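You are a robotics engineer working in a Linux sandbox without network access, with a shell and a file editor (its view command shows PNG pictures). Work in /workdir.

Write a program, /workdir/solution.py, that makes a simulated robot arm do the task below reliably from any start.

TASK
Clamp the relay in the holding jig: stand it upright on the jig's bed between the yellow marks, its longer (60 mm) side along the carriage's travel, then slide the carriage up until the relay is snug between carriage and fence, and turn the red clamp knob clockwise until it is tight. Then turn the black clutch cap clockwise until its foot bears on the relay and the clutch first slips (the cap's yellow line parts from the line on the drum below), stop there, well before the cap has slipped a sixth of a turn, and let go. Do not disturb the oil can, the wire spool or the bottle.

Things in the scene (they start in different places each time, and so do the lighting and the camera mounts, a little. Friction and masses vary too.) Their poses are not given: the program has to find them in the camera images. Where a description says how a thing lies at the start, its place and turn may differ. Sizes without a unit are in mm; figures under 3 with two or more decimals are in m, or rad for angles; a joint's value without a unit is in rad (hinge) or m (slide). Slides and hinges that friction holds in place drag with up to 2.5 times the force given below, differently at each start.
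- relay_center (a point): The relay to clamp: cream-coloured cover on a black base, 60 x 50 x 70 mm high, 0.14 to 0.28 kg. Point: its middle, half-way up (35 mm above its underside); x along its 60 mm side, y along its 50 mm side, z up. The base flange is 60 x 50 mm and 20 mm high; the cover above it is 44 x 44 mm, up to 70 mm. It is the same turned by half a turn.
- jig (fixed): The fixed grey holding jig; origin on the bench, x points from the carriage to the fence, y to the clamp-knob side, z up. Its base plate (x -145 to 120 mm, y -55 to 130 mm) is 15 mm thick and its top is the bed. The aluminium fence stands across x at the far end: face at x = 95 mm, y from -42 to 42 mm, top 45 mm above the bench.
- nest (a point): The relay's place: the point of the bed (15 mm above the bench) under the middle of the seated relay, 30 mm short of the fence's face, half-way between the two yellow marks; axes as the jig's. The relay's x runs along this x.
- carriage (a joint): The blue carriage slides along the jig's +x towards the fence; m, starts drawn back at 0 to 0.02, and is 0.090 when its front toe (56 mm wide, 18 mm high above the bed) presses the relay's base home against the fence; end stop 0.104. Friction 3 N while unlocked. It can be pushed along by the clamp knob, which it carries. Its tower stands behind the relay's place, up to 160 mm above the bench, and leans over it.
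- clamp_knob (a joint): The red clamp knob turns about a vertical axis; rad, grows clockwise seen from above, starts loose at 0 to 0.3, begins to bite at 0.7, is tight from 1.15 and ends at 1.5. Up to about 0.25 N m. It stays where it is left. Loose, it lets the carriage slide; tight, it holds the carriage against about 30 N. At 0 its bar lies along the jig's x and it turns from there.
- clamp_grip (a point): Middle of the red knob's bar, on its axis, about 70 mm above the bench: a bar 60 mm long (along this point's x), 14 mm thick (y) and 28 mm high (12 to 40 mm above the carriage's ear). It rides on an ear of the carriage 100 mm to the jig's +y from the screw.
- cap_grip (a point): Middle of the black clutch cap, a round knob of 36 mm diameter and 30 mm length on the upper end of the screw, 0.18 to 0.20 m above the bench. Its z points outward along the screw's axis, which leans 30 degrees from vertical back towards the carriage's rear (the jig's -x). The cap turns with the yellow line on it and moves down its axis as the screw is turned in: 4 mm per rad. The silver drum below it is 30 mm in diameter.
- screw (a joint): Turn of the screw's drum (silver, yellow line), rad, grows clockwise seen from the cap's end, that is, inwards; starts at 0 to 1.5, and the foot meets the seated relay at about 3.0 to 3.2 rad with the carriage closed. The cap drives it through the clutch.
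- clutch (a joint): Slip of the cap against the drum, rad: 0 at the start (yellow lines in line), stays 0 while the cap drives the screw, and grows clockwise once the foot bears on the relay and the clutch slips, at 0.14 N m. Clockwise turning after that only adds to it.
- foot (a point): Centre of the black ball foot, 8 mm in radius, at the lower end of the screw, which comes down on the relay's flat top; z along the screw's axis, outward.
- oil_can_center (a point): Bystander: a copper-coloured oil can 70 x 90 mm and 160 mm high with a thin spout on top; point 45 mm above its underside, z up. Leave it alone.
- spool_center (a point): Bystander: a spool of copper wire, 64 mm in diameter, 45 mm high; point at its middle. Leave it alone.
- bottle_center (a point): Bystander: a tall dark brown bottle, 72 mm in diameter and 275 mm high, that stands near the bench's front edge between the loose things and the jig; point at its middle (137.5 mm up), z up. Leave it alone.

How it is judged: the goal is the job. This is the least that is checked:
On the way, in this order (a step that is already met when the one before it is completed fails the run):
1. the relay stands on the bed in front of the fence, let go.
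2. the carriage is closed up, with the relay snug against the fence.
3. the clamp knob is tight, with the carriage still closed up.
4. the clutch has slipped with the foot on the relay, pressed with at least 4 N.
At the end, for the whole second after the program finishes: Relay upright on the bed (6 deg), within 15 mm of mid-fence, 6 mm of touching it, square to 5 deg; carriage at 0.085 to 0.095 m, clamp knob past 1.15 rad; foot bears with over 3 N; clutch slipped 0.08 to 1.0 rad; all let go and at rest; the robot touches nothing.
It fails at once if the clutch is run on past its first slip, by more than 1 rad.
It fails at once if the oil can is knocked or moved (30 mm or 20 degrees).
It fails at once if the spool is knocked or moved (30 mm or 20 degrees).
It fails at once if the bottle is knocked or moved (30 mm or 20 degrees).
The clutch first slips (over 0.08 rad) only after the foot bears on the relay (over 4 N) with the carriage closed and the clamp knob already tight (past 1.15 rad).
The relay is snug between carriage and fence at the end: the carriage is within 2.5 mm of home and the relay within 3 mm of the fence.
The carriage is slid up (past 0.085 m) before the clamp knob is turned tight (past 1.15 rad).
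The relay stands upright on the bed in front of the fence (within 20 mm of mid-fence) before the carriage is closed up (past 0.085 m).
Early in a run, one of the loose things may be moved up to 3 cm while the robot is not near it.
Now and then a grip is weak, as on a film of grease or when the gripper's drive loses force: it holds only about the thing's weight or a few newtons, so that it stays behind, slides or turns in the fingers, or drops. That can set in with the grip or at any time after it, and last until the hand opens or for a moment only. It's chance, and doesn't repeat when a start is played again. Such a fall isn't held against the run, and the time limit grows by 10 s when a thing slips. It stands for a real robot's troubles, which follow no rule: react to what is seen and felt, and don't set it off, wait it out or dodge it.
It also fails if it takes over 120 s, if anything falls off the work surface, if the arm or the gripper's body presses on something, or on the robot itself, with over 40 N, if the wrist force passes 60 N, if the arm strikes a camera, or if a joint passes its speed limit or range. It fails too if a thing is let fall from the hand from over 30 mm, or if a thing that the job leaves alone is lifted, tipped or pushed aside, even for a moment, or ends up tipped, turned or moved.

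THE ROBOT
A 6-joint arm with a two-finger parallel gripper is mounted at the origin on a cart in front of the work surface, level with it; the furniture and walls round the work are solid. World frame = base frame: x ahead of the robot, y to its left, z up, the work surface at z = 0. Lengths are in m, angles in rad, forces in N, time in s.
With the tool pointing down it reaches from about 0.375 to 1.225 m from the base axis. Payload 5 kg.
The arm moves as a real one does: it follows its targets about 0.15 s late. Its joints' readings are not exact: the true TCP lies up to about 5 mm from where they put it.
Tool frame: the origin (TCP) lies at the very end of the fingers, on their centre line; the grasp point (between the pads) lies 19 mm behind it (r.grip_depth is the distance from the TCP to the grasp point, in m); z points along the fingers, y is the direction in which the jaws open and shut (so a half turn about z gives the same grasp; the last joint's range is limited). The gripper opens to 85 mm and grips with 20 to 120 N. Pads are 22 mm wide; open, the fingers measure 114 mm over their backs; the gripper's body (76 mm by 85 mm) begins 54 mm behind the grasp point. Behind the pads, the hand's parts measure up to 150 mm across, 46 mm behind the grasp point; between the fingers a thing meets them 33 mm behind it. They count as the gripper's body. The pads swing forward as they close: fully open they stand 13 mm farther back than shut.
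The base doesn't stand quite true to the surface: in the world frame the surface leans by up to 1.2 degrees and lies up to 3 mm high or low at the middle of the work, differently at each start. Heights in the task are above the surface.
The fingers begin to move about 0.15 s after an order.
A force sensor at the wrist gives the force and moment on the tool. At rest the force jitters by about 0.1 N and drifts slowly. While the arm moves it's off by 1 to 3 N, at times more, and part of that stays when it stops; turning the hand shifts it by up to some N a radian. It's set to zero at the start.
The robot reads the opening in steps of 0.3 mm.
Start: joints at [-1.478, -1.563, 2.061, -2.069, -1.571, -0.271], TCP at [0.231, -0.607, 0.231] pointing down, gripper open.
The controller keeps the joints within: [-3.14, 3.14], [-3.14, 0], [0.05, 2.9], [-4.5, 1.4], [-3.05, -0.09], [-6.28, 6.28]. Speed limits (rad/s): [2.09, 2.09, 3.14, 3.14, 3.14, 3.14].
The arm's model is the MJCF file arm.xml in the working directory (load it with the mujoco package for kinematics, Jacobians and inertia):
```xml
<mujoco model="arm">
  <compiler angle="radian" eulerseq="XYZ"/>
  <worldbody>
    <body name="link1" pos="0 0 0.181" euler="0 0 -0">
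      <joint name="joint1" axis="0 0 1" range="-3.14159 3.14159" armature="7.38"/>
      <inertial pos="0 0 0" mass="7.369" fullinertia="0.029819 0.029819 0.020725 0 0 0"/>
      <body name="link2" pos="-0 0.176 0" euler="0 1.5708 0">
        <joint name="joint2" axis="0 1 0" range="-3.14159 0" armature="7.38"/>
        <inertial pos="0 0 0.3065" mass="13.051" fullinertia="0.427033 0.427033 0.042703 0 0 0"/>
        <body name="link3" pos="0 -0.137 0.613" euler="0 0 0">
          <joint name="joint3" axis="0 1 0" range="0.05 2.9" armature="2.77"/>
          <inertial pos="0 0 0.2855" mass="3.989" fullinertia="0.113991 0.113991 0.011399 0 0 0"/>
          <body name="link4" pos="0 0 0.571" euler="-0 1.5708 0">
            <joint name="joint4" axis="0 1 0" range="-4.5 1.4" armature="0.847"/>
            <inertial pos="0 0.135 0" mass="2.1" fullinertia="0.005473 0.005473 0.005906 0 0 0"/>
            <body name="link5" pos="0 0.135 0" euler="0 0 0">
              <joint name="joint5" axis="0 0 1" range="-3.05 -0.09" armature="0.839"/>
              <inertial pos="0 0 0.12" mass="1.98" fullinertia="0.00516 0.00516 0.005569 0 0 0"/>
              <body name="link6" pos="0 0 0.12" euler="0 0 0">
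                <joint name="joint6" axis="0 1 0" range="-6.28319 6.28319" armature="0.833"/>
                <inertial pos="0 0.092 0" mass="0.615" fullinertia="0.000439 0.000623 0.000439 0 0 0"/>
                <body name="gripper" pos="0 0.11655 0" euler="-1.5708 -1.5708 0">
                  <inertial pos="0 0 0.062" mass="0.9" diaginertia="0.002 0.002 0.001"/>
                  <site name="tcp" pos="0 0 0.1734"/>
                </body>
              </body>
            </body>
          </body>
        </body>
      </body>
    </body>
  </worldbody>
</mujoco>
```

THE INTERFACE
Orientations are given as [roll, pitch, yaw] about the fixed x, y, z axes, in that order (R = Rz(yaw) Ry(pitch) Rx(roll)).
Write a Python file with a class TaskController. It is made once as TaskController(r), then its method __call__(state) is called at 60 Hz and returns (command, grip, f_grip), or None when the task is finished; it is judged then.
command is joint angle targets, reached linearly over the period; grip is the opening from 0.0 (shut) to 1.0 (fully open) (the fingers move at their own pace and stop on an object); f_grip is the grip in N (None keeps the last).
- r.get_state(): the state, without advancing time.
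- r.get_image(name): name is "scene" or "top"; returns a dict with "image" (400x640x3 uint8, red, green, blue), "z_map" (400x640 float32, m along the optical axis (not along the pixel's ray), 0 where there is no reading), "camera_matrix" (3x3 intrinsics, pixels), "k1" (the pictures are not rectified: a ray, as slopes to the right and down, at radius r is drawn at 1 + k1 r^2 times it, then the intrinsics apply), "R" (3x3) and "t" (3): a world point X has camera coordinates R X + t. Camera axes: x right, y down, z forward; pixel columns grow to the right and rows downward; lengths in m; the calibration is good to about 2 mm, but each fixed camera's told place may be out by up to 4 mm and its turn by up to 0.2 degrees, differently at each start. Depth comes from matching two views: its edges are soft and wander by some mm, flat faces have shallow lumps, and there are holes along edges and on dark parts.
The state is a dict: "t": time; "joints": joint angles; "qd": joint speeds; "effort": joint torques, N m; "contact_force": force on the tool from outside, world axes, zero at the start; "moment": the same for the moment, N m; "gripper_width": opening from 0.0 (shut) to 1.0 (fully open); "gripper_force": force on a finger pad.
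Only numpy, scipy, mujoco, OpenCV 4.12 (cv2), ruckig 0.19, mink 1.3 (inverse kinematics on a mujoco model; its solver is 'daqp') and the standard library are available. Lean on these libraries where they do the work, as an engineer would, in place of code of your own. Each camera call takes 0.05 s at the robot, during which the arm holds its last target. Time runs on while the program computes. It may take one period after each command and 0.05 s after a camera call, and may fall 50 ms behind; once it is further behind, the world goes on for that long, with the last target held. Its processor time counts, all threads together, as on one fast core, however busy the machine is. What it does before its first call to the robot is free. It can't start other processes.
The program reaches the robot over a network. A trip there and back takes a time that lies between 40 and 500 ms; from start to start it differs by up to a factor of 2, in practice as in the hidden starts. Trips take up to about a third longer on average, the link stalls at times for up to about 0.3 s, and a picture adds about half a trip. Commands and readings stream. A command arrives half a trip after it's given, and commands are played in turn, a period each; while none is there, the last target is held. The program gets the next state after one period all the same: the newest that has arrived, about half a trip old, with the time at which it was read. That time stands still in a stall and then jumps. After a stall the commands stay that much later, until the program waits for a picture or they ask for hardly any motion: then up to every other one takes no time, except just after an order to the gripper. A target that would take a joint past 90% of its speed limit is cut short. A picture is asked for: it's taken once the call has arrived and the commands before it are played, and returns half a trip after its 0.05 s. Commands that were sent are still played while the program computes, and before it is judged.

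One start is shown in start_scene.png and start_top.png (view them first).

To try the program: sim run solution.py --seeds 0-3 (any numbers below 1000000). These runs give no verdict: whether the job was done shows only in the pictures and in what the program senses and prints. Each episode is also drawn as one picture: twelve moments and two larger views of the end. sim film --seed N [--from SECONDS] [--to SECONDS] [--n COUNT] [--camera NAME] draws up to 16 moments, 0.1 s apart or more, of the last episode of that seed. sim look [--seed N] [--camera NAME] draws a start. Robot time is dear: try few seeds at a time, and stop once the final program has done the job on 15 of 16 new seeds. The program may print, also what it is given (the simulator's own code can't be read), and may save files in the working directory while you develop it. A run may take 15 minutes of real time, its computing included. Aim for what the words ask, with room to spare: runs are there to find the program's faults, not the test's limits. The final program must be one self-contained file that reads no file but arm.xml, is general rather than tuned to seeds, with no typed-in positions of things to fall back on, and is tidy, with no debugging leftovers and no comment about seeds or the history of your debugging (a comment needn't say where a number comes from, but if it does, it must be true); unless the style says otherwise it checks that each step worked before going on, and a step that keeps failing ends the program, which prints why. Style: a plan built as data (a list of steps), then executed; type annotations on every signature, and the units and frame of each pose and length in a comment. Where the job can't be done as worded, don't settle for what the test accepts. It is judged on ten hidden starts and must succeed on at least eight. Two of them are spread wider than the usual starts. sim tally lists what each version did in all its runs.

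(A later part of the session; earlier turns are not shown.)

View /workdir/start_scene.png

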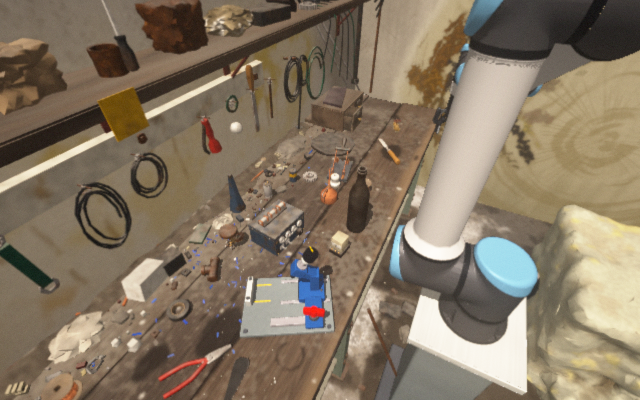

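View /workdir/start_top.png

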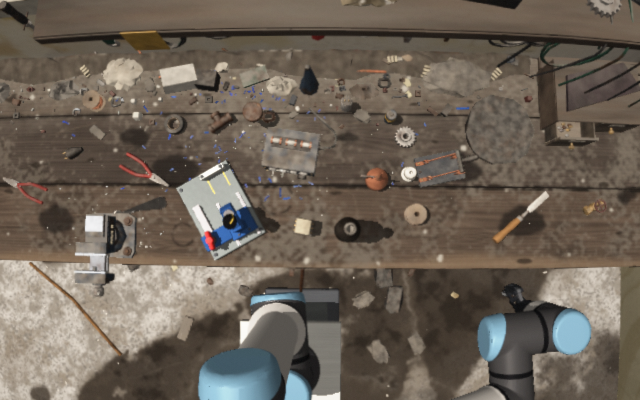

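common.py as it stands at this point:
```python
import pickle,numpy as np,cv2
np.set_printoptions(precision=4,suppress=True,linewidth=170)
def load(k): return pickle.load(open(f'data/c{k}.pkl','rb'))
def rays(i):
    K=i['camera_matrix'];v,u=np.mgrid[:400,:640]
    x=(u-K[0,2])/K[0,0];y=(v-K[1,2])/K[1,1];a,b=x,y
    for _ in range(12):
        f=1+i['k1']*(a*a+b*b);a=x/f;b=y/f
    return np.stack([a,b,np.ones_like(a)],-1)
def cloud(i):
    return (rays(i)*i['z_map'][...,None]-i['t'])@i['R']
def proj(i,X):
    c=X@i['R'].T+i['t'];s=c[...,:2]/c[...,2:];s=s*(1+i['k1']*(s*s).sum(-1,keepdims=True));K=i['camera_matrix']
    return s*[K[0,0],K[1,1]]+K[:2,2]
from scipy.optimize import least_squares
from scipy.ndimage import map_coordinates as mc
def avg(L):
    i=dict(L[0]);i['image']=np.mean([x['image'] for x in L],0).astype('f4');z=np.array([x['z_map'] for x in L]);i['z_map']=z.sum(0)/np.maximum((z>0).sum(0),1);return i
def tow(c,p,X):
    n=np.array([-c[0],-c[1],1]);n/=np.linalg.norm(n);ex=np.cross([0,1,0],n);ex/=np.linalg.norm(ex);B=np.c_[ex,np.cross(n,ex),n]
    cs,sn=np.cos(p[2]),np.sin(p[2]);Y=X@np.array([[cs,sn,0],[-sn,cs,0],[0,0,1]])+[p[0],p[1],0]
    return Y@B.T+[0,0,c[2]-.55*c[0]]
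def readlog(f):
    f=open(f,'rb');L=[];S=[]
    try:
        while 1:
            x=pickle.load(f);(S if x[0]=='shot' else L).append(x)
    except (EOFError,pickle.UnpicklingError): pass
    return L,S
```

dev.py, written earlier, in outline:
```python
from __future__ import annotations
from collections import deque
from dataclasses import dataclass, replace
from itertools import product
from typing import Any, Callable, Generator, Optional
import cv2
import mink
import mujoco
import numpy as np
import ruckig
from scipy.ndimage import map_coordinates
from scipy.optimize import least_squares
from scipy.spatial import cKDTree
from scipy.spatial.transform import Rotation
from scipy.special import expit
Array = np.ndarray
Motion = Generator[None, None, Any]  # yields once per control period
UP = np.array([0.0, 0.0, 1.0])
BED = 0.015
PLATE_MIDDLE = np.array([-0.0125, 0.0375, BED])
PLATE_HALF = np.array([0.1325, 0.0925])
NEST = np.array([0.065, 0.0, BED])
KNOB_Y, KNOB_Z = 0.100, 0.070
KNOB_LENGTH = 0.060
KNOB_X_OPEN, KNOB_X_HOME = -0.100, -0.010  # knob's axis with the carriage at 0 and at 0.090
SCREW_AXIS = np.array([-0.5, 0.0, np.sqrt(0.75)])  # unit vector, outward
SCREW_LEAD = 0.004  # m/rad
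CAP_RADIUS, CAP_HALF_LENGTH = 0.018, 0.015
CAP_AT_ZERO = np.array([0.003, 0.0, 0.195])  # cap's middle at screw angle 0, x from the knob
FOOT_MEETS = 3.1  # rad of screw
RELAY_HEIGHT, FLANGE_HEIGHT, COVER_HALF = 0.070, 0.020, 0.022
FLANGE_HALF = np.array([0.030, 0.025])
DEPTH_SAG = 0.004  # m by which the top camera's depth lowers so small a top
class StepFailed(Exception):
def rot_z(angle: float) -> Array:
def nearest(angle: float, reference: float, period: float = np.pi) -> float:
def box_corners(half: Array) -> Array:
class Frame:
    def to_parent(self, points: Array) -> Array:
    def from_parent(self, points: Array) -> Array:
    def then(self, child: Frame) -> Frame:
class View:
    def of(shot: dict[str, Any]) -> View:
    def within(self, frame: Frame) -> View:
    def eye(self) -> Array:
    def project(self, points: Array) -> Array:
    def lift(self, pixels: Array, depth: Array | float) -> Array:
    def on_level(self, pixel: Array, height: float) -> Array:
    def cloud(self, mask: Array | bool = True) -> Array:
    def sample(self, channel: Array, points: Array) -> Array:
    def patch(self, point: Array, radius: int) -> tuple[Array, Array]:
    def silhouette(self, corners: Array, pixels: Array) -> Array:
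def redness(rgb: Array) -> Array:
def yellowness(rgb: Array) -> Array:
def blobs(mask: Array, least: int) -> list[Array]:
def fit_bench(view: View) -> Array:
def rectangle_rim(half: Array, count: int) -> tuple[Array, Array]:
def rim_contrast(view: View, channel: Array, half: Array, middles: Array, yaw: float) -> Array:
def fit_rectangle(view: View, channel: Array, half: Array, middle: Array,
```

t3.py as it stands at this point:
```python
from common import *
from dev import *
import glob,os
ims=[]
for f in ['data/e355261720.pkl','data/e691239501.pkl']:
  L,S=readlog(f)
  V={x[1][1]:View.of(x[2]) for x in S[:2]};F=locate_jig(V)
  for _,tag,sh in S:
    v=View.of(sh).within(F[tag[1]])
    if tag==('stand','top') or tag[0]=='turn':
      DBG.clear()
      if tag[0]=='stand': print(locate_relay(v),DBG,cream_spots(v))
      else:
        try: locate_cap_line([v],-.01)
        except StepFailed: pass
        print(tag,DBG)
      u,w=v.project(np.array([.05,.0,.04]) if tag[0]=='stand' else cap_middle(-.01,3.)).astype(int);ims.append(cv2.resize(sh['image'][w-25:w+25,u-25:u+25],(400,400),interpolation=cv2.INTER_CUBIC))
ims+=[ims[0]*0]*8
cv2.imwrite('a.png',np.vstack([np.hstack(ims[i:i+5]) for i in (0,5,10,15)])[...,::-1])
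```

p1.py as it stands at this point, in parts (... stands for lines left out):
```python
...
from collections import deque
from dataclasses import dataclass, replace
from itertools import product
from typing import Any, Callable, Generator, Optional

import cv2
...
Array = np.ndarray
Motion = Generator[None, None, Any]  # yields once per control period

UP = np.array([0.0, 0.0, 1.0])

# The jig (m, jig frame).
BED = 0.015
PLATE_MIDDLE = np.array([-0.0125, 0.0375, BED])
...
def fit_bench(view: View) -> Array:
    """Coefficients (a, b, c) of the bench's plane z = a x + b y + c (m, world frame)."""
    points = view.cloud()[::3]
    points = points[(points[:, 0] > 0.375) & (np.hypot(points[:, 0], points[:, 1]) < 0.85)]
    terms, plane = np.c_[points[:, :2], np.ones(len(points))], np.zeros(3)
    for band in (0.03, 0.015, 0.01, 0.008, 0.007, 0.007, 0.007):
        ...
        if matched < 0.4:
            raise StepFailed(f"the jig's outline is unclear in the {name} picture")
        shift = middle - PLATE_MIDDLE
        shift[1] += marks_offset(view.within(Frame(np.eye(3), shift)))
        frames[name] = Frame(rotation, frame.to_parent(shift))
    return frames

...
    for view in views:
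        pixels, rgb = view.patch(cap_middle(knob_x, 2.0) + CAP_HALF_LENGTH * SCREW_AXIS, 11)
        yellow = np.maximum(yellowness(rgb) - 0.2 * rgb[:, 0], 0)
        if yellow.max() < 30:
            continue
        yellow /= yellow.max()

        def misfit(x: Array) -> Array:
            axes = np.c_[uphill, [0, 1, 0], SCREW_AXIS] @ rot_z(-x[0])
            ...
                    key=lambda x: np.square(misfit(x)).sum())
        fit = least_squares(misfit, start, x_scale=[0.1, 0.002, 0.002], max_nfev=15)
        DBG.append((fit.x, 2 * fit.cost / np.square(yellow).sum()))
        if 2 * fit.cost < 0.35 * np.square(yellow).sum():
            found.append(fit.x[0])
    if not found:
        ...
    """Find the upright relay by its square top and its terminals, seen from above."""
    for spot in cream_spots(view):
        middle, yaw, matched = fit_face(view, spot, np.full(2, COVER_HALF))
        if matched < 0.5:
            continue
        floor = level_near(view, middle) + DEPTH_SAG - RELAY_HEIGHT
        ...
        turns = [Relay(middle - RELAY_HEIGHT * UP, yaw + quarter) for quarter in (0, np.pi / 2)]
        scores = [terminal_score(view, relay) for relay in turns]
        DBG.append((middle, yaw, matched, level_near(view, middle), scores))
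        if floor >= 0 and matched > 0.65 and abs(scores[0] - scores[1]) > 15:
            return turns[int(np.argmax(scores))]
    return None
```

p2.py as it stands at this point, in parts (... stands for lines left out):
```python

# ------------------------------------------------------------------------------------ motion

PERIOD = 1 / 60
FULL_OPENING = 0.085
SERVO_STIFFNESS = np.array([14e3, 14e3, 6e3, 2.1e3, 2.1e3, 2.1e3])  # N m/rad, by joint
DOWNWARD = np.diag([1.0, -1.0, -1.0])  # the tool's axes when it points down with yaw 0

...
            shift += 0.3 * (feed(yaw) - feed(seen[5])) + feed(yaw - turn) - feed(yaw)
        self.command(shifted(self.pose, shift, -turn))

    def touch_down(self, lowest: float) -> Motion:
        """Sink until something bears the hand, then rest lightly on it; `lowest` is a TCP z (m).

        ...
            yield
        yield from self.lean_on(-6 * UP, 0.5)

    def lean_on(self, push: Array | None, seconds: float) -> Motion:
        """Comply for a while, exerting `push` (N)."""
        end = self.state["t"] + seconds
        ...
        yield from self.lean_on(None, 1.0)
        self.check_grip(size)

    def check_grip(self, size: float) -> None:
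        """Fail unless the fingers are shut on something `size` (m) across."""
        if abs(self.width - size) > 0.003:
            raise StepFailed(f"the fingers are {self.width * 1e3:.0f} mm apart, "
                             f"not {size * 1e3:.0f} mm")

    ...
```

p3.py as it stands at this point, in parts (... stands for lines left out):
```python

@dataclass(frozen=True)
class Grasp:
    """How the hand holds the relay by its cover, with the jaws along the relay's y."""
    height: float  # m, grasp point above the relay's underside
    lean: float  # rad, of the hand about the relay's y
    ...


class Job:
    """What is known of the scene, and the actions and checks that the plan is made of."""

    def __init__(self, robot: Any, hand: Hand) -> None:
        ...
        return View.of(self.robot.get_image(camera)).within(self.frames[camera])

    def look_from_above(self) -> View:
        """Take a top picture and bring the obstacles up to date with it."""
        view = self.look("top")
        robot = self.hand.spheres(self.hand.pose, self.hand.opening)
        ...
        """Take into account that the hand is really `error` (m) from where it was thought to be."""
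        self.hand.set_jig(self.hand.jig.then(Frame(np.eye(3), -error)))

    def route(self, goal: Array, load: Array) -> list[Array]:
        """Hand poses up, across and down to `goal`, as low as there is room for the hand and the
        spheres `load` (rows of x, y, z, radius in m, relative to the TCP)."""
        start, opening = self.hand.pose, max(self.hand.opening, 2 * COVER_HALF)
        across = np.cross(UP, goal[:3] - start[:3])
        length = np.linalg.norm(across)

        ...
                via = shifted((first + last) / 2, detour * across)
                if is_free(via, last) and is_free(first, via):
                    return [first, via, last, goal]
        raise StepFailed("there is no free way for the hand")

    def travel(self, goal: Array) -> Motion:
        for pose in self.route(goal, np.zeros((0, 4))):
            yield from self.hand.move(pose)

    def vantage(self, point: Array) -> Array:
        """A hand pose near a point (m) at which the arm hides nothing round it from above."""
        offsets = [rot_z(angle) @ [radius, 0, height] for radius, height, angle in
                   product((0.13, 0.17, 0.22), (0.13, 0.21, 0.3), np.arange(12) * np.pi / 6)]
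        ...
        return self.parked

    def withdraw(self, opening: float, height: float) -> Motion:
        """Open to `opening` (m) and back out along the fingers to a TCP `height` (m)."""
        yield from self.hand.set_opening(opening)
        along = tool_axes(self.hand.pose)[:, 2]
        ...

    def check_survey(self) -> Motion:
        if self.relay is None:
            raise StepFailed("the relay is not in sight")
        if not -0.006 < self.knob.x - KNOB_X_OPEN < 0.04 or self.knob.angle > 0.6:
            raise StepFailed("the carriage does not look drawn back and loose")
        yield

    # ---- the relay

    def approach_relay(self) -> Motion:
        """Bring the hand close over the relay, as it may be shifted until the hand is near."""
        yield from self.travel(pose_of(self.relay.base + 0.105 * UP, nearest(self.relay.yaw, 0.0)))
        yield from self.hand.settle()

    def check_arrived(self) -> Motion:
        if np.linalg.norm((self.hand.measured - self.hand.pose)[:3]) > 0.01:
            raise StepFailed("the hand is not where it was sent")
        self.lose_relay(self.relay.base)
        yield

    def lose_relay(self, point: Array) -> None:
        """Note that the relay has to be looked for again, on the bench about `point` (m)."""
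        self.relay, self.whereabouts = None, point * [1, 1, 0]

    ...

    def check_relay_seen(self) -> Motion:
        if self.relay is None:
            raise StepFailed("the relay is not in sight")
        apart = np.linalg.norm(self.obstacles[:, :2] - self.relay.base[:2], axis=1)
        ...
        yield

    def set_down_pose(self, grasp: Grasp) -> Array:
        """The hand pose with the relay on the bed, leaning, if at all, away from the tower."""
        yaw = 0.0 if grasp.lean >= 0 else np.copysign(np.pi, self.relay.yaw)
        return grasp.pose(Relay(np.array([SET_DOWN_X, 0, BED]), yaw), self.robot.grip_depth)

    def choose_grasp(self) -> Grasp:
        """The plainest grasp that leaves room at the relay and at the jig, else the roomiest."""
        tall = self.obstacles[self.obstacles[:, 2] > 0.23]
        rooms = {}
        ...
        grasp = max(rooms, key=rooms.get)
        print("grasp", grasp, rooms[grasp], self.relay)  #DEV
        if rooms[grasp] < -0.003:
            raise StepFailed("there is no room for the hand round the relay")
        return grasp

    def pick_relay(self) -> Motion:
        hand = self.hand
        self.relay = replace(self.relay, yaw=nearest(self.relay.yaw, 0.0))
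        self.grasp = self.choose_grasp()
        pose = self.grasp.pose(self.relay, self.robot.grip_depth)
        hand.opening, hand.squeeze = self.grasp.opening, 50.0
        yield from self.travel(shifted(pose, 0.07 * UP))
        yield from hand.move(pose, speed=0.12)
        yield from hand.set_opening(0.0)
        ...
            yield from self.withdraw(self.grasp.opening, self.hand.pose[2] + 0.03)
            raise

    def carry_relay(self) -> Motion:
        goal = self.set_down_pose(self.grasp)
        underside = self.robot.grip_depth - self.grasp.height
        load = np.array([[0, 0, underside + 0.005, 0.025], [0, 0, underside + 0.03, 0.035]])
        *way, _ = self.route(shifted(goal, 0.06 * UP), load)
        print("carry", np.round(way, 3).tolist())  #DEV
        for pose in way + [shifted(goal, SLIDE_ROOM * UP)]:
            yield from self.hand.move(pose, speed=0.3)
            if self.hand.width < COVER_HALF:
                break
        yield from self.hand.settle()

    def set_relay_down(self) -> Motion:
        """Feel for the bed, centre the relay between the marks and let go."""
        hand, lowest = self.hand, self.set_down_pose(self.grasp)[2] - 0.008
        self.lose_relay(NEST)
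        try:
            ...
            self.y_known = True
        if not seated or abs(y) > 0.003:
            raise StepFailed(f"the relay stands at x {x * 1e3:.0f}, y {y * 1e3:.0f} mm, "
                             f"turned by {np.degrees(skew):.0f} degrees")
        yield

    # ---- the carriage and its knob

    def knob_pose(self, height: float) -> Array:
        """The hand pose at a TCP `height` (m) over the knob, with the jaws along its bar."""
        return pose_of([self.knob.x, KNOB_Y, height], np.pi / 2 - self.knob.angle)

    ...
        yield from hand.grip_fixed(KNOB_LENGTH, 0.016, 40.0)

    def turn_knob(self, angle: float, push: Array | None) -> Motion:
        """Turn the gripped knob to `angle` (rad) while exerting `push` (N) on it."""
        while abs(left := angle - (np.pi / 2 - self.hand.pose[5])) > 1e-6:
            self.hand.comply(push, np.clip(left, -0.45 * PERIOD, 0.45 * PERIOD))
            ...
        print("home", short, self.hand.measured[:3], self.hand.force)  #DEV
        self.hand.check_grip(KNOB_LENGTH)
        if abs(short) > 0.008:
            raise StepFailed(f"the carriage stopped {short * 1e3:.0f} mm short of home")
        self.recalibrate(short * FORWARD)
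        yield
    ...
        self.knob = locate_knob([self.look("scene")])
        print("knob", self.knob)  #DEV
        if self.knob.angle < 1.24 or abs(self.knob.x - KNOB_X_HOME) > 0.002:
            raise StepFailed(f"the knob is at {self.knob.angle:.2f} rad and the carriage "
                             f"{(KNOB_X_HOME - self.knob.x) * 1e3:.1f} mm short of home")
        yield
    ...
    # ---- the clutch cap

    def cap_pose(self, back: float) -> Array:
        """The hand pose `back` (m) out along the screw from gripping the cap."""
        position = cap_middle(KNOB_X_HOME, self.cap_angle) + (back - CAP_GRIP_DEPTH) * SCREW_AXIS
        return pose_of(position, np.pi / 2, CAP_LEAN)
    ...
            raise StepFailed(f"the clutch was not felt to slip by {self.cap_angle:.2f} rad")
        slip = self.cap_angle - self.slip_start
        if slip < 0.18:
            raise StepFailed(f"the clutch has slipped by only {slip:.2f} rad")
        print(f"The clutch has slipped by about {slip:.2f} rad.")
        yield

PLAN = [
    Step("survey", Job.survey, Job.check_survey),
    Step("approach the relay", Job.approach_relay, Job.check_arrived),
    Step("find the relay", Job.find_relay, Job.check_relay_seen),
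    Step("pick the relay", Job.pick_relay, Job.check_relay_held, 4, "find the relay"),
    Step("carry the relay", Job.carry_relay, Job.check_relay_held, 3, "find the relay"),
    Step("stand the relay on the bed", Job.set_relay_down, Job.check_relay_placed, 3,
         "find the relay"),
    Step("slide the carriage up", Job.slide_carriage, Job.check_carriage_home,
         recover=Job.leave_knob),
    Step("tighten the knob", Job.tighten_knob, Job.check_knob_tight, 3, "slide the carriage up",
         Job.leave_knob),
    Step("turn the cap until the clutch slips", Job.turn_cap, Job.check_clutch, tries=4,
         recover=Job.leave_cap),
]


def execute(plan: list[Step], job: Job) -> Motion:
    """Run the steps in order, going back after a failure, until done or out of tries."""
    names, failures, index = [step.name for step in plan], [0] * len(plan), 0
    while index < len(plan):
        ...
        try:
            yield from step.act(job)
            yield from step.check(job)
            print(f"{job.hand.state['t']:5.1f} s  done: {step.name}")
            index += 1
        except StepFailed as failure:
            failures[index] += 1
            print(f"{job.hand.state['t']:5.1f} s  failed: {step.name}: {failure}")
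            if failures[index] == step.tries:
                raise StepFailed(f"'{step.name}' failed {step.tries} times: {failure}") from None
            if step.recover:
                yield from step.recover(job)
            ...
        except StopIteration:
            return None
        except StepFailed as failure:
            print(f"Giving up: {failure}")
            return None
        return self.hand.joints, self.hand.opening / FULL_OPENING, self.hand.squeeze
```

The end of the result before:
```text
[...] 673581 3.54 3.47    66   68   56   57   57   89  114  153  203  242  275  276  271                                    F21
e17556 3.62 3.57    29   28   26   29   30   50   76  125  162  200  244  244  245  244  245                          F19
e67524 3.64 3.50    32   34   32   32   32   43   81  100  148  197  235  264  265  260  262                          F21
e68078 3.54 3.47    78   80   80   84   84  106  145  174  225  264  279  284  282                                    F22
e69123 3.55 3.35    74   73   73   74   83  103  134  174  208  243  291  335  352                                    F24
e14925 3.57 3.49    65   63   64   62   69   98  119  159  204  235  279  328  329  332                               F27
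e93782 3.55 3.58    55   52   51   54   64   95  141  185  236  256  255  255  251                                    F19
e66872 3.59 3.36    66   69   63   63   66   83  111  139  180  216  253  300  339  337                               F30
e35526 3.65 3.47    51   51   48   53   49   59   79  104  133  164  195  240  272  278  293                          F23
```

```bash
cd /workdir; python - <<'E'
s=open('p1.py').read()
s=s.replace('''        if yellow.max() < 30:
            continue
        yellow /= yellow.max()
''','''        lit = np.sort(yellow)[-8]  # the line's level, whether it is in light or partly in shade
        if lit < 10:
            continue
        yellow = np.minimum(yellow / (1.1 * lit), 1)
''').replace("2 * fit.cost < 0.35 *","2 * fit.cost < 0.4 *")
s=s.replace("matched < 0.5:","matched < 0.45:").replace("matched > 0.65","matched > 0.55")
s=s.replace("        shift[1] += marks_offset(view.within(Frame(np.eye(3), shift)))\n","        shift[1] += np.clip(marks_offset(view.within(Frame(np.eye(3), shift))), -0.004, 0.004)\n")
open('p1.py','w').write(s)

s=open('p2.py').read()
a=s.index("    def touch_down(");b=s.index("    def lean_on(")
s=s[:a]+'''    def touch_down(self, expected: float) -> Motion:
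        """Sink until something bears the hand, or to a little under the `expected` TCP z (m).

        The target stays a short way ahead of the readings, which bounds the force.
        """
        while self.pose[2] > expected - 0.008:
            if self.force[2] > 7:
                yield from self.lean_on(-6 * UP, 0.5)
                return
            ahead = 0.0026 if self.pose[2] > expected + 0.006 else 0.0018
            sink = np.clip(self.pose[2] - (self.measured[2] - ahead), 0, 0.012 * PERIOD)
            self.command(shifted(self.pose, -sink * UP))
            yield
        yield from self.settle()

'''+s[b:]
s=s.replace('''    def check_grip(self, size: float) -> None:
        """Fail unless the fingers are shut on something `size` (m) across."""
        if abs(self.width - size) > 0.003:
''','''    def holds(self, size: float) -> bool:
        """Whether the fingers are shut on something `size` (m) across."""
        return abs(self.width - size) < 0.003

    def check_grip(self, size: float) -> None:
        """Fail unless the fingers are shut on something `size` (m) across."""
        if not self.holds(size):
''')
open('p2.py','w').write(s)
E
cat > p3.py <<'E'


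# -------------------------------------------------------------------------------------- task

FORWARD = np.array([1.0, 0.0, 0.0])  # towards the fence
COVER_WIDTH = 2 * COVER_HALF  # m
SET_DOWN_X = 0.052  # m; the carriage pushes the relay the rest of the way to the fence
FEEL_FROM = 0.040  # m above the bed: safe even if the relay has slid in or out of the fingers
OVER_JIG = 0.25  # m, TCP height that clears the tower and the cap
KNOB_GRIP_Z = 0.056  # m, TCP height
KNOB_BITES = 0.6  # rad, a little before it starts to hold the carriage
KNOB_TIGHT = 1.36  # rad, between tight (1.15) and the end stop (1.5)
HOME_TOLERANCE = 0.003  # m, for the carriage as the camera shows it
CAP_LEAN = (0.0, -np.pi / 6)  # rad, puts the fingers along the screw
CAP_GRIP_DEPTH = 0.011  # m from the cap's middle on to the TCP
CAP_CLEAR = 0.11  # m out along the screw, where the hand leaves the cap in sight
WANTED_SLIP = 0.38  # rad
GRIP_TWIST = 0.3  # rad per N m by which the cap lags the fingers


@dataclass(frozen=True)
class Grasp:
    """How the hand holds the relay by its cover, with the jaws along the relay's y."""
    height: float  # m, grasp point above the relay's underside
    lean: float  # rad, of the hand about the relay's y
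    opening: float  # m, before closing

    def pose(self, relay: Relay, grip_depth: float) -> Array:
        """The hand pose, with the TCP `grip_depth` (m) beyond the grasp point."""
        lean = self.lean * rot_z(relay.yaw)[:2, 1]
        pose = pose_of(relay.base + self.height * UP, relay.yaw, lean)
        return shifted(pose, grip_depth * tool_axes(pose)[:, 2])


class ClutchFeel:
    """Tells from the torque where the clutch slips.

    The torque climbs while the foot presses on the relay and levels off once the clutch slips.
    That level depends on the clutch's friction, so it is the levelling off that is looked for.
    """

    def __init__(self) -> None:
        self.angles: list[float] = []  # rad, the fingers' turn from a cap angle of 0
        self.torques: list[float] = []  # N m
        self.peak = 0.0  # N m

    def record(self, angle: float, torque: float) -> None:
        """Add a reading: `angle` (rad) of the fingers and `torque` (N m)."""
        if angle > FOOT_MEETS - 0.3:
            self.angles.append(angle)
            self.torques.append(torque)
            self.peak = max(self.peak, torque)

    @property
    def bears(self) -> bool:
        """Whether the torque has been more than the screw alone takes."""
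        return self.peak > 0.115

    @property
    def levelled_at(self) -> float:
        """The fingers' angle (rad) since which the torque has not climbed, kept within what
        the jig allows for that torque."""
        latest = FOOT_MEETS + 0.15 + 1.1 * self.peak
        if not self.bears:
            return latest
        first = np.argmax(np.array(self.torques) > 0.92 * self.peak)
        return float(np.clip(self.angles[first], FOOT_MEETS, latest))


class Job:
    """What is known of the scene, and the actions and checks that the plan is made of."""

    def __init__(self, robot: Any, hand: Hand) -> None:
        self.robot, self.hand = robot, hand
        self.frames: dict[str, Frame] = {}  # the jig in the world, by camera
        self.eye = np.zeros(3)  # m, the top camera
        self.obstacles = np.zeros((0, 3))  # rows of x, y and top height (m)
        self.parked = hand.pose  # hand pose that hides nothing
        self.relay: Relay | None = None  # None while it may have moved since it was seen
        self.whereabouts = NEST  # m, where to look for it first
        self.grasp: Grasp | None = None
        self.released_y: float | None = None  # m, of the hand as it let go of the relay
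        self.y_known = False  # whether a placed relay has shown the hand's error in y
        self.x_doubt = 0.0  # m by which the hand's x may be out while it slides the carriage
        self.knob = Knob(KNOB_X_OPEN, 0.0)
        self.ear = (0.0, 0.0)  # m, its x from the knob's and its width in the scene picture
        self.cap_angle = 0.0  # rad, screw plus slip
        self.clutch = ClutchFeel()

    # ---- looking and getting about

    def look(self, camera: str) -> View:
        return View.of(self.robot.get_image(camera)).within(self.frames[camera])

    def look_from_above(self) -> View:
        """Take a top picture and bring the obstacles up to date with it."""
        view = self.look("top")
        robot = self.hand.spheres(self.hand.pose, self.hand.opening)
        self.obstacles = map_obstacles(view, robot, self.obstacles)
        return view

    def observe(self, read: Callable[[list[View]], Any]) -> Motion:
        """Read something from the scene picture or, failing that, from both with the arm away."""
        yield from self.hand.settle()
        try:
            return read([self.look("scene")])
        except StepFailed:
            yield from self.travel(self.parked)
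            yield from self.hand.settle()
            return read([self.look("scene"), self.look_from_above()])

    def recalibrate(self, error: Array) -> None:
        """Allow for the hand really being `error` (m) from where it was thought to be."""
        self.hand.set_jig(self.hand.jig.then(Frame(np.eye(3), -error)))

    def route(self, goal: Array, load: Array) -> list[Array]:
        """Hand poses up and across to above `goal`, as low as there is room for the hand and
        the spheres `load` (rows of x, y, z and radius in m, from the TCP)."""
        start, opening = self.hand.pose, max(self.hand.opening, COVER_WIDTH)
        across = np.cross(UP, goal[:3] - start[:3])

        def is_free(a: Array, b: Array) -> bool:
            poses = np.linspace(b, a, int(np.linalg.norm((b - a)[:2]) / 0.02) + 2)
            return all(clearance(np.vstack([hand_spheres(pose, opening), load + [*pose[:3], 0]]),
                                 self.obstacles) > 0.022 for pose in poses)

        for height in np.arange(max(start[2], goal[2]), 0.45, 0.015):
            first, last = (shifted(pose, (height - pose[2]) * UP) for pose in (start, goal))
            if is_free(first, last):
                return [first, last]
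            for detour in (0.12, -0.12, 0.25, -0.25):
                via = shifted((first + last) / 2, detour * across)
                if is_free(via, last) and is_free(first, via):
                    return [first, via, last]
        raise StepFailed("there is no free way for the hand")

    def travel(self, goal: Array) -> Motion:
        """Take the empty hand to the hand pose `goal`."""
        if np.linalg.norm((goal - self.hand.pose)[:3]) > 0.02:
            for pose in self.route(goal, np.zeros((0, 4))):
                yield from self.hand.move(pose)
        yield from self.hand.move(goal)

    def vantage(self, point: Array) -> Array:
        """A hand pose near a point (m) at which the arm hides nothing round it from above."""
        offsets = [rot_z(angle) @ [radius, 0, height] for radius, height, angle in
                   product((0.13, 0.17, 0.22), (0.13, 0.21, 0.3), np.arange(12) * np.pi / 6)]

        def is_clear(spheres: Array) -> bool:
            return (sight_gap(spheres, point, self.eye) > 0.08
                    and clearance(spheres, self.obstacles) > 0.04)

        for offset in sorted(offsets, key=np.linalg.norm):
            pose = pose_of(point + offset, nearest(self.hand.pose[5], 0.0))
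            if (np.linalg.norm(self.hand.jig.to_parent(pose[:3])[:2]) > LEAST_REACH
                    and is_clear(hand_spheres(pose, FULL_OPENING))
                    and is_clear(self.hand.spheres(pose, FULL_OPENING))):
                return pose
        return self.parked

    def withdraw(self, opening: float, height: float) -> Motion:
        """Open to `opening` (m) and back out along the fingers to a TCP `height` (m)."""
        yield from self.hand.set_opening(opening)
        along = tool_axes(self.hand.pose)[:, 2]
        rise = max(height - self.hand.pose[2], 0.0)
        yield from self.hand.move(shifted(self.hand.pose, along * rise / along[2]), speed=0.3)

    # ---- the survey

    def survey(self) -> Motion:
        views = {name: View.of(self.robot.get_image(name)) for name in ("top", "scene")}
        self.frames = locate_jig(views)
        top, scene = (views[name].within(self.frames[name]) for name in ("top", "scene"))
        origin = np.mean([frame.origin for frame in self.frames.values()], 0)
        self.hand.set_jig(Frame(self.frames["top"].rotation, origin))
        self.eye, self.parked = top.eye, self.hand.pose
        robot = self.hand.spheres(self.parked, FULL_OPENING)
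        self.obstacles = map_obstacles(top, robot, self.obstacles)
        self.knob = locate_knob([top, scene])
        ear_x, ear_width = locate_ear(scene)
        self.ear = (ear_x - self.knob.x, ear_width)
        self.cap_angle = locate_cap_line([top, scene], self.knob.x)
        self.relay = locate_relay(top)
        yield

    def check_survey(self) -> Motion:
        if self.relay is None:
            raise StepFailed("the relay is not in sight")
        if not -0.006 < self.knob.x - KNOB_X_OPEN < 0.04 or self.knob.angle > KNOB_BITES:
            raise StepFailed("the carriage does not look drawn back and loose")
        yield

    # ---- the relay

    def lose_relay(self, point: Array) -> None:
        """Note that the relay has to be looked for again, on the bench about `point` (m)."""
        self.relay, self.whereabouts = None, point * [1, 1, 0]

    def approach_relay(self) -> Motion:
        """Bring the hand close over the relay, as it may be shifted until the hand is near."""
        over = self.relay.base + 0.105 * UP
        yield from self.travel(pose_of(over, nearest(self.relay.yaw, 0.0)))
        yield from self.hand.settle()

    def check_arrived(self) -> Motion:
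        if np.linalg.norm((self.hand.measured - self.hand.pose)[:3]) > 0.01:
            raise StepFailed("the hand is not where it was sent")
        self.lose_relay(self.relay.base)
        yield

    def find_relay(self) -> Motion:
        """Unless it has just been seen, step aside and look; failing that, get right away."""
        for aside in (self.vantage(self.whereabouts), self.parked):
            if self.relay is None:
                yield from self.travel(aside)
                yield from self.hand.settle()
                self.relay = locate_relay(self.look_from_above())

    def check_relay_seen(self) -> Motion:
        if self.relay is None:
            raise StepFailed("no upright relay is in sight")
        yield

    def set_down_pose(self, grasp: Grasp) -> Array:
        """The hand pose with the relay on the bed, leaning, if at all, away from the tower."""
        yaw = 0.0 if grasp.lean >= 0 else np.copysign(np.pi, self.relay.yaw)
        return grasp.pose(Relay(np.array([SET_DOWN_X, 0, BED]), yaw), self.robot.grip_depth)

    def choose_grasp(self) -> Grasp:
        """The plainest grasp that leaves room at the relay and at the jig, else the roomiest."""
        tall = self.obstacles[self.obstacles[:, 2] > 0.23]
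        rooms = {}
        for lean, height, opening in product((0.0, 0.2, -0.2, 0.35, -0.35), (0.055, 0.061),
                                             (FULL_OPENING, 0.072)):
            grasp = Grasp(height, lean, opening)
            pose = grasp.pose(self.relay, self.robot.grip_depth)
            rooms[grasp] = min(
                clearance(self.hand.spheres(pose, opening), self.obstacles),
                clearance(self.hand.spheres(self.set_down_pose(grasp), opening), tall))
            if rooms[grasp] > 0.014:
                break
        grasp = max(rooms, key=rooms.get)
        print("grasp", grasp, rooms[grasp], self.relay)  #DEV
        if rooms[grasp] < -0.003:
            raise StepFailed("there is no room for the hand round the relay")
        return grasp

    def pick_relay(self) -> Motion:
        hand = self.hand
        self.relay = replace(self.relay, yaw=nearest(self.relay.yaw, 0.0))
        apart = np.linalg.norm(self.obstacles[:, :2] - self.relay.base[:2], axis=1)
        taller = self.obstacles[:, 2] > self.relay.base[2] + RELAY_HEIGHT + 0.015
        self.obstacles = self.obstacles[(apart > 0.05) | taller]
        self.grasp = self.choose_grasp()
        pose = self.grasp.pose(self.relay, self.robot.grip_depth)
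        hand.opening, hand.squeeze = self.grasp.opening, 50.0
        yield from self.travel(shifted(pose, 0.07 * UP))
        yield from hand.move(pose, speed=0.12)
        yield from hand.set_opening(0.0)
        yield from hand.move(shifted(pose, FEEL_FROM * UP), speed=0.15)
        yield from hand.settle()

    def check_relay_lifted(self) -> Motion:
        """A relay that hangs in a weak grip is put back rather than carried."""
        hand = self.hand
        if hand.holds(COVER_WIDTH) and hand.state["gripper_force"] < 0.5 * hand.squeeze:
            hand.zero()
            yield from hand.touch_down(hand.pose[2] - FEEL_FROM)
            raise StepFailed("the grip is weak")
        hand.check_grip(COVER_WIDTH)

    def leave_relay(self) -> Motion:
        """Open and rise clear after a failure with the relay, unless it hangs in the hand."""
        hand = self.hand
        if hand.opening == 0:
            self.lose_relay(hand.measured[:3])
            yield from self.withdraw(self.grasp.opening, hand.pose[2] + 0.05)

    def carry_relay(self) -> Motion:
        goal = shifted(self.set_down_pose(self.grasp), FEEL_FROM * UP)
        underside = self.robot.grip_depth - self.grasp.height
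        load = np.array([[0, 0, underside + 0.008, 0.025], [0, 0, underside + 0.03, 0.035]])
        way = self.route(shifted(goal, 0.02 * UP), load)
        print("carry", np.round(way, 3).tolist())  #DEV
        for pose in way + [goal]:
            yield from self.hand.move(pose, speed=0.3)
            self.hand.check_grip(COVER_WIDTH)
        yield from self.hand.settle()

    def check_relay_held(self) -> Motion:
        self.hand.check_grip(COVER_WIDTH)
        yield

    def set_relay_down(self) -> Motion:
        """Feel for the bed, centre the relay between the marks, let go and get out of sight."""
        hand, expected = self.hand, self.set_down_pose(self.grasp)[2]
        self.lose_relay(NEST)
        yield from hand.wait(0.1)
        hand.zero()
        yield from hand.touch_down(expected)
        if hand.holds(COVER_WIDTH) and not self.y_known:
            aside = flange_y(self.look("scene"), SET_DOWN_X)
            print("aside", aside, hand.measured[:3])  #DEV
            if 0.0012 < abs(aside) < 0.014:
                yield from hand.move(shifted(hand.pose, 0.002 * UP))
                yield from hand.move(shifted(hand.pose, np.array([0, -aside, 0])), speed=0.03)
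                yield from hand.settle()
                yield from hand.touch_down(hand.pose[2] - 0.002)
        self.released_y = hand.measured[1] if hand.holds(COVER_WIDTH) else None
        yield from self.withdraw(0.072, 0.11)
        yield from hand.move(pose_of([SET_DOWN_X, 0, OVER_JIG], hand.pose[5]))
        yield from hand.move(self.knob_pose(OVER_JIG))
        yield from hand.settle()

    def check_relay_placed(self) -> Motion:
        self.relay = locate_relay(self.look_from_above())
        yield from self.find_relay()
        yield from self.check_relay_seen()
        (x, y, z), skew = self.relay.base, nearest(self.relay.yaw, 0.0)
        print("placed", self.relay.base, skew, self.released_y)  #DEV
        seated = abs(z - BED) < 0.001 and 0.03 < x < 0.068 and abs(skew) < 0.1
        if seated and self.released_y is not None and abs(y - self.released_y) < 0.015:
            self.recalibrate(np.array([0, y - self.released_y, 0]))
            self.y_known = True
        if not seated or abs(y) > 0.003:
            raise StepFailed(f"the relay stands at x {x * 1e3:.0f} mm, y {y * 1e3:.0f} mm, "
                             f"turned by {np.degrees(skew):.0f} degrees")

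    # ---- the carriage and its knob

    def knob_pose(self, height: float) -> Array:
        """The hand pose at a TCP `height` (m) over the knob, with the jaws along its bar."""
        return pose_of([self.knob.x, KNOB_Y, height], np.pi / 2 - self.knob.angle)

    def grip_knob(self) -> Motion:
        """Take the bar by its ends, so that the carriage is pushed by a pad, not by friction."""
        hand = self.hand
        hand.opening = FULL_OPENING if self.knob.angle < KNOB_BITES else 0.076  # spare the tower
        yield from self.travel(self.knob_pose(OVER_JIG))
        yield from hand.move(self.knob_pose(KNOB_GRIP_Z), speed=0.2)
        yield from hand.settle()
        hand.zero()
        yield from hand.grip_fixed(KNOB_LENGTH, 0.016, 40.0)

    def turn_knob(self, angle: float, push: Array | None) -> Motion:
        """Turn the gripped knob to `angle` (rad) while exerting `push` (N) on it."""
        while abs(left := angle - (np.pi / 2 - self.hand.pose[5])) > 1e-6:
            self.hand.check_grip(KNOB_LENGTH)
            self.hand.comply(push, np.clip(left, -0.45 * PERIOD, 0.45 * PERIOD))
            yield
        yield from self.hand.lean_on(push, 0.7)

    def slide_carriage(self) -> Motion:
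        """Go quickly to just short of home, then press on until the relay is felt to be snug."""
        hand = self.hand
        yield from self.grip_knob()
        if self.knob.angle > KNOB_BITES and self.knob.x < KNOB_X_HOME - HOME_TOLERANCE:
            yield from self.turn_knob(0.3, None)
        ear_x, ear_width = locate_ear(self.look("scene"))
        error, self.x_doubt = ear_x - self.ear[0] - hand.measured[0], 0.012
        print("ear", error, ear_width, self.ear)  #DEV
        if abs(ear_width - self.ear[1]) < 0.004 and abs(error) < self.x_doubt:
            self.recalibrate(error * FORWARD)
            self.x_doubt = HOME_TOLERANCE
        stroke = max(KNOB_X_HOME - self.x_doubt - hand.pose[0], 0.0)
        yield from hand.move(shifted(hand.pose, stroke * FORWARD), speed=0.05)
        yield from hand.settle()
        end = hand.state["t"] + 20
        while hand.force[0] > -18:
            hand.check_grip(KNOB_LENGTH)
            if hand.state["t"] > end or hand.measured[0] > KNOB_X_HOME + self.x_doubt:
                raise StepFailed("the relay was not felt to meet the fence")
            hand.comply(26 * FORWARD)
            yield
        yield from hand.lean_on(12 * FORWARD, 0.8)

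    def check_carriage_home(self) -> Motion:
        self.hand.check_grip(KNOB_LENGTH)
        short = KNOB_X_HOME - self.hand.measured[0]
        print("home", short, self.hand.measured[:3], self.hand.force)  #DEV
        if short > self.x_doubt:
            raise StepFailed(f"the carriage stopped {short * 1e3:.0f} mm short of home")
        self.recalibrate(short * FORWARD)
        yield

    def tighten_knob(self) -> Motion:
        hand = self.hand
        yield from self.turn_knob(KNOB_TIGHT, 12 * FORWARD)
        print("tight", hand.measured[:3], hand.torque)  #DEV
        self.recalibrate(np.array([0, KNOB_Y - hand.measured[1], 0]))  # the jaws now close along y
        yield from self.withdraw(0.070, OVER_JIG)
        yield from hand.move(self.cap_pose(CAP_CLEAR))

    def check_knob_tight(self) -> Motion:
        self.knob = yield from self.observe(locate_knob)
        short = KNOB_X_HOME - self.knob.x
        print("knob", self.knob)  #DEV
        if self.knob.angle < 1.24 or short > HOME_TOLERANCE:
            raise StepFailed(f"the knob is at {self.knob.angle:.2f} rad and the carriage "
                             f"{short * 1e3:.1f} mm short of home")

    def leave_knob(self) -> Motion:
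        """After a failure, let go of the knob if it is held and see how it stands."""
        if self.hand.opening == 0:
            yield from self.withdraw(0.076, OVER_JIG)
            self.knob = yield from self.observe(locate_knob)

    # ---- the clutch cap

    def cap_pose(self, back: float) -> Array:
        """The hand pose `back` (m) out along the screw from gripping the cap."""
        position = cap_middle(KNOB_X_HOME, self.cap_angle) + (back - CAP_GRIP_DEPTH) * SCREW_AXIS
        return pose_of(position, np.pi / 2, CAP_LEAN)

    def turn_cap(self) -> Motion:
        """Follow the screw in, and stop a little after the torque has levelled off."""
        hand = self.hand
        hand.opening = 0.06
        yield from self.travel(self.cap_pose(CAP_CLEAR))
        yield from hand.move(self.cap_pose(0.0), speed=0.12)
        yield from hand.settle()
        hand.zero()
        yield from hand.grip_fixed(2 * CAP_RADIUS, 0.012, 60.0)
        zero_yaw = hand.pose[5] + self.cap_angle  # the hand's yaw for a cap angle of 0
        self.clutch = ClutchFeel()
        while (angle := zero_yaw - hand.pose[5]) < self.clutch.levelled_at + WANTED_SLIP:
            spin = np.interp(angle, [FOOT_MEETS - 0.5, FOOT_MEETS - 0.1], [0.7, 0.3])
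            hand.comply(-2 * SCREW_AXIS, spin * PERIOD, lambda yaw: cap_middle(0, zero_yaw - yaw))
            yield
            self.clutch.record(zero_yaw - hand.measured[5], hand.torque)
        yield from hand.lean_on(None, 0.7)
        yield from self.leave_cap()

    def leave_cap(self) -> Motion:
        yield from self.withdraw(0.06, self.cap_pose(CAP_CLEAR)[2])

    def check_clutch(self) -> Motion:
        """The cap's line must confirm the slip, since a weak grip levels the torque off too."""
        DBG.clear()  #DEV
        self.cap_angle = yield from self.observe(lambda views: locate_cap_line(views, self.knob.x))
        print("cap seen", self.cap_angle, DBG, self.clutch.levelled_at, self.clutch.peak)  #DEV
        if not self.clutch.bears:
            raise StepFailed(f"the foot was not felt to bear, at {self.cap_angle:.2f} rad")
        slip = self.cap_angle - (self.clutch.levelled_at - GRIP_TWIST * self.clutch.peak)
        if slip < 0.2:
            raise StepFailed(f"the clutch has slipped by only {slip:.2f} rad")
        print(f"The clutch has slipped by about {slip:.2f} rad, at {self.clutch.peak:.2f} N m.")


# -------------------------------------------------------------------------------------- plan

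@dataclass(frozen=True)
class Step:
    name: str
    act: Callable[[Job], Motion]
    check: Callable[[Job], Motion]
    recover: Callable[[Job], Motion] | None = None  # what to do first after a failure
    back_to: str | None = None  # the step to resume at after a failure, if not this one
    tries: int = 3  # the number of failures at which the program gives up


PLAN = [
    Step("survey the bench", Job.survey, Job.check_survey),
    Step("approach the relay", Job.approach_relay, Job.check_arrived),
    Step("find the relay", Job.find_relay, Job.check_relay_seen),
    Step("pick the relay up", Job.pick_relay, Job.check_relay_lifted,
         recover=Job.leave_relay, back_to="find the relay", tries=4),
    Step("carry the relay to the jig", Job.carry_relay, Job.check_relay_held,
         recover=Job.leave_relay, back_to="find the relay"),
    Step("stand the relay on the bed", Job.set_relay_down, Job.check_relay_placed,
         back_to="find the relay"),
    Step("slide the carriage up", Job.slide_carriage, Job.check_carriage_home,
         recover=Job.leave_knob),
    Step("tighten the knob", Job.tighten_knob, Job.check_knob_tight,
         recover=Job.leave_knob, back_to="slide the carriage up"),
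    Step("turn the cap until the clutch slips", Job.turn_cap, Job.check_clutch,
         recover=Job.leave_cap),
]


def execute(plan: list[Step], job: Job) -> Motion:
    """Run the steps in order, going back after a failure, until done or out of tries."""
    names, failures, index = [step.name for step in plan], [0] * len(plan), 0
    while index < len(plan):
        step = plan[index]
        job.tag = step.name.split()[0]  #DEV
        try:
            yield from step.act(job)
            yield from step.check(job)
        except StepFailed as failure:
            print(f"{job.hand.state['t']:5.1f} s  failed: {step.name}: {failure}")
            failures[index] += 1
            if step.recover:
                yield from step.recover(job)
            if failures[index] == step.tries:
                raise StepFailed(f"'{step.name}' failed {step.tries} times: {failure}") from None
            index = names.index(step.back_to or step.name)
        else:
            print(f"{job.hand.state['t']:5.1f} s  done: {step.name}")
            index += 1


class TaskController:
    """Advances the plan by one control period per call."""

    def __init__(self, r: Any) -> None:
        cv2.setNumThreads(1)
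        self.hand = Hand(Kinematics(), r.get_state())
        self.job = Job(r, self.hand)
        self.run = execute(PLAN, self.job)

    def __call__(self, state: dict[str, Any]) -> tuple[Array, float, float] | None:
        self.hand.sense(state)
        try:
            next(self.run)
        except StopIteration:
            return None
        except StepFailed as failure:
            print(f"Giving up: {failure}")
            return None
        return self.hand.joints, self.hand.opening / FULL_OPENING, self.hand.squeeze
E
python - <<'E'
s=open('p3.py').read()
s=s.replace('''        """Open and rise clear after a failure with the relay, unless it hangs in the hand."""
        hand = self.hand
        if hand.opening == 0:
''','''        """After a failure, open and rise clear; a relay that hangs in the hand is not let fall."""
        hand = self.hand
        if hand.opening == 0:
            if hand.width > COVER_HALF and hand.pose[2] > self.relay.base[2] + self.grasp.height:
                raise StepFailed("the relay is still in the hand and cannot be put down")
''')
s=s.replace('''            yield from self.hand.move(pose, speed=0.3)
            self.hand.check_grip(COVER_WIDTH)
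        yield from self.hand.settle()

    def check_relay_held(self) -> Motion:
        self.hand.check_grip(COVER_WIDTH)
        yield
''','''            if self.hand.width > COVER_HALF:
                yield from self.hand.move(pose, speed=0.3)
        yield from self.hand.settle()

    def check_relay_held(self) -> Motion:
        if self.hand.width < COVER_HALF:
            raise StepFailed("the relay has dropped")
        yield
''')
s=s.replace('''        """A relay that hangs in a weak grip is put back rather than carried."""
        hand = self.hand
        if hand.holds(COVER_WIDTH) and hand.state["gripper_force"] < 0.5 * hand.squeeze:
            hand.zero()
            yield from hand.touch_down(hand.pose[2] - FEEL_FROM)
            raise StepFailed("the grip is weak")
        hand.check_grip(COVER_WIDTH)
''','''        """A relay that hangs askew or in a weak grip is put back rather than carried."""
        hand = self.hand
        if hand.holds(COVER_WIDTH) and hand.state["gripper_force"] > 0.5 * hand.squeeze:
            return
        yield from hand.wait(0.3)
        if hand.width < COVER_HALF:
            raise StepFailed("the relay stayed behind")
        hand.zero()
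        yield from hand.touch_down(hand.pose[2] - FEEL_FROM)
        raise StepFailed("the grip is weak or askew")
''')
s=s.replace('''        """After a failure, open and rise clear; a relay that hangs in the hand is not let fall."""
        hand = self.hand
        if hand.opening == 0:
            if hand.width > COVER_HALF and hand.pose[2] > self.relay.base[2] + self.grasp.height:
                raise StepFailed("the relay is still in the hand and cannot be put down")
            self.lose_relay(hand.measured[:3])
            yield from self.withdraw(self.grasp.opening, hand.pose[2] + 0.05)
''','''        """After a failure, open and rise clear if the fingers are shut."""
        if self.hand.opening == 0:
            self.lose_relay(self.hand.measured[:3])
            yield from self.withdraw(self.grasp.opening, self.hand.pose[2] + 0.05)
''')
# plan the carry before gripping, so that a missing route never leaves the relay in the air
s=s.replace('''    def route(self, goal: Array, load: Array) -> list[Array]:
        """Hand poses up and across to above `goal`, as low as there is room for the hand and
        the spheres `load` (rows of x, y, z and radius in m, from the TCP)."""
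        start, opening = self.hand.pose, max(self.hand.opening, COVER_WIDTH)
''','''    def route(self, start: Array, goal: Array, opening: float, load: Array) -> list[Array]:
        """Hand poses up from `start` and across to above `goal`, as low as there is room for the
        hand at `opening` (m) and the spheres `load` (rows of x, y, z, radius in m from the TCP)."""
''').replace("self.route(goal, np.zeros((0, 4)))","self.route(self.hand.pose, goal, self.hand.opening, np.zeros((0, 4)))")
a=s.index("    def carry_relay");b=s.index("            if self.hand.width > COVER_HALF:")
s=s[:a]+"    def carry_relay(self) -> Motion:\n        for pose in self.way:\n"+s[b:]
s=s.replace('''    def pick_relay(self)''','''    def plan_carry(self, start: Array) -> list[Array]:
        """Hand poses from `start` to over the bed, with room for the relay to slide a little."""
        goal = shifted(self.set_down_pose(self.grasp), FEEL_FROM * UP)
        underside = self.robot.grip_depth - self.grasp.height
        load = np.array([[0, 0, underside + 0.008, 0.025], [0, 0, underside + 0.03, 0.035]])
        return self.route(start, shifted(goal, 0.02 * UP), COVER_WIDTH, load) + [goal]

    def pick_relay(self)''')
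s=s.replace('''        hand.opening, hand.squeeze = self.grasp.opening, 50.0
''','''        lifted = shifted(pose, FEEL_FROM * UP)
        self.way = self.plan_carry(lifted)
        print("carry", np.round(self.way, 3).tolist())  #DEV
        hand.opening, hand.squeeze = self.grasp.opening, 50.0
''').replace("hand.move(shifted(pose, FEEL_FROM * UP), speed=0.15)","hand.move(lifted, speed=0.15)")
s=s.replace("        self.released_y: float","        self.way: list[Array] = []  # hand poses along which the relay is carried\n        self.released_y: float")
open('p3.py','w').write(s)
s=open('p2.py').read()
s=s.replace("PERIOD = 1 / 60\nFULL_OPENING = 0.085\n","PERIOD = 1 / 60  # s\nFULL_OPENING = 0.085  # m\n")
open('p2.py','w').write(s)
s=open('p1.py').read()
s=s.replace("UP = np.array([0.0, 0.0, 1.0])\n","UP = np.array([0.0, 0.0, 1.0])\nLEAST_REACH = 0.375  # m from the base's axis\n").replace("points[:, 0] > 0.375","points[:, 0] > LEAST_REACH").replace(", Generator, Optional",", Generator")
open('p1.py','w').write(s)
E
cat p1.py p2.py p3.py tail.py > dev.py; cat > t3.py <<'E'
from common import *
from dev import *
import glob,os
for f in sorted(glob.glob('data/e*'))+['old/e41980672.pkl','old/e275745670.pkl','old/e152665902.pkl','old/e67358171.pkl']:
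  L,S=readlog(f)
  V={x[1][1]:View.of(x[2]) for x in S[:2]};F=locate_jig(V);o=[];k=locate_knob([V[n].within(F[n]) for n in V])
  for _,tag,sh in S:
    v=View.of(sh).within(F[tag[1]])
    if tag[0]=='survey' or tag==('turn','scene'):
      DBG.clear()
      try: locate_cap_line([v],k.x if tag[0]=='survey' else -.01)
      except StepFailed: pass
      o.append(f'{tag[1][0]} {DBG[0][0][0]:.2f} ({DBG[0][1]:.2f})' if DBG else '--')
  print(*o)
E
python t3.py
```

```text
t 1.32 (0.09) s 1.29 (0.06) s 3.50 (0.04)
t 0.10 (0.09) s 0.05 (0.09) s 3.57 (0.11)
t 0.64 (0.11) s 0.65 (0.17) s 3.49 (0.13) s 3.49 (0.12) s 3.64 (0.17) s 3.65 (0.17)
t 0.85 (0.10) s 0.93 (0.14) s 3.38 (0.10) s 3.37 (0.11) s 3.51 (0.11)
t 0.44 (0.07) s 0.45 (0.14) s 3.50 (0.08)
t 1.42 (0.11) s 1.62 (0.17) s 3.48 (0.12)
t 1.48 (0.11) s 1.55 (0.16) s 3.33 (0.11) s 3.34 (0.12) s 3.42 (0.11)
t 0.52 (0.13) s 0.46 (0.13) s 3.58 (0.15)
t 0.46 (0.12) s 0.40 (0.16) s 3.50 (0.18)
t 0.75 (0.07) s 0.78 (0.13) s 3.39 (0.10)
t 0.74 (0.07) s 0.70 (0.11) s 3.50 (0.10)
t 0.13 (0.09) s 0.05 (0.13) s 3.49 (0.10)
```

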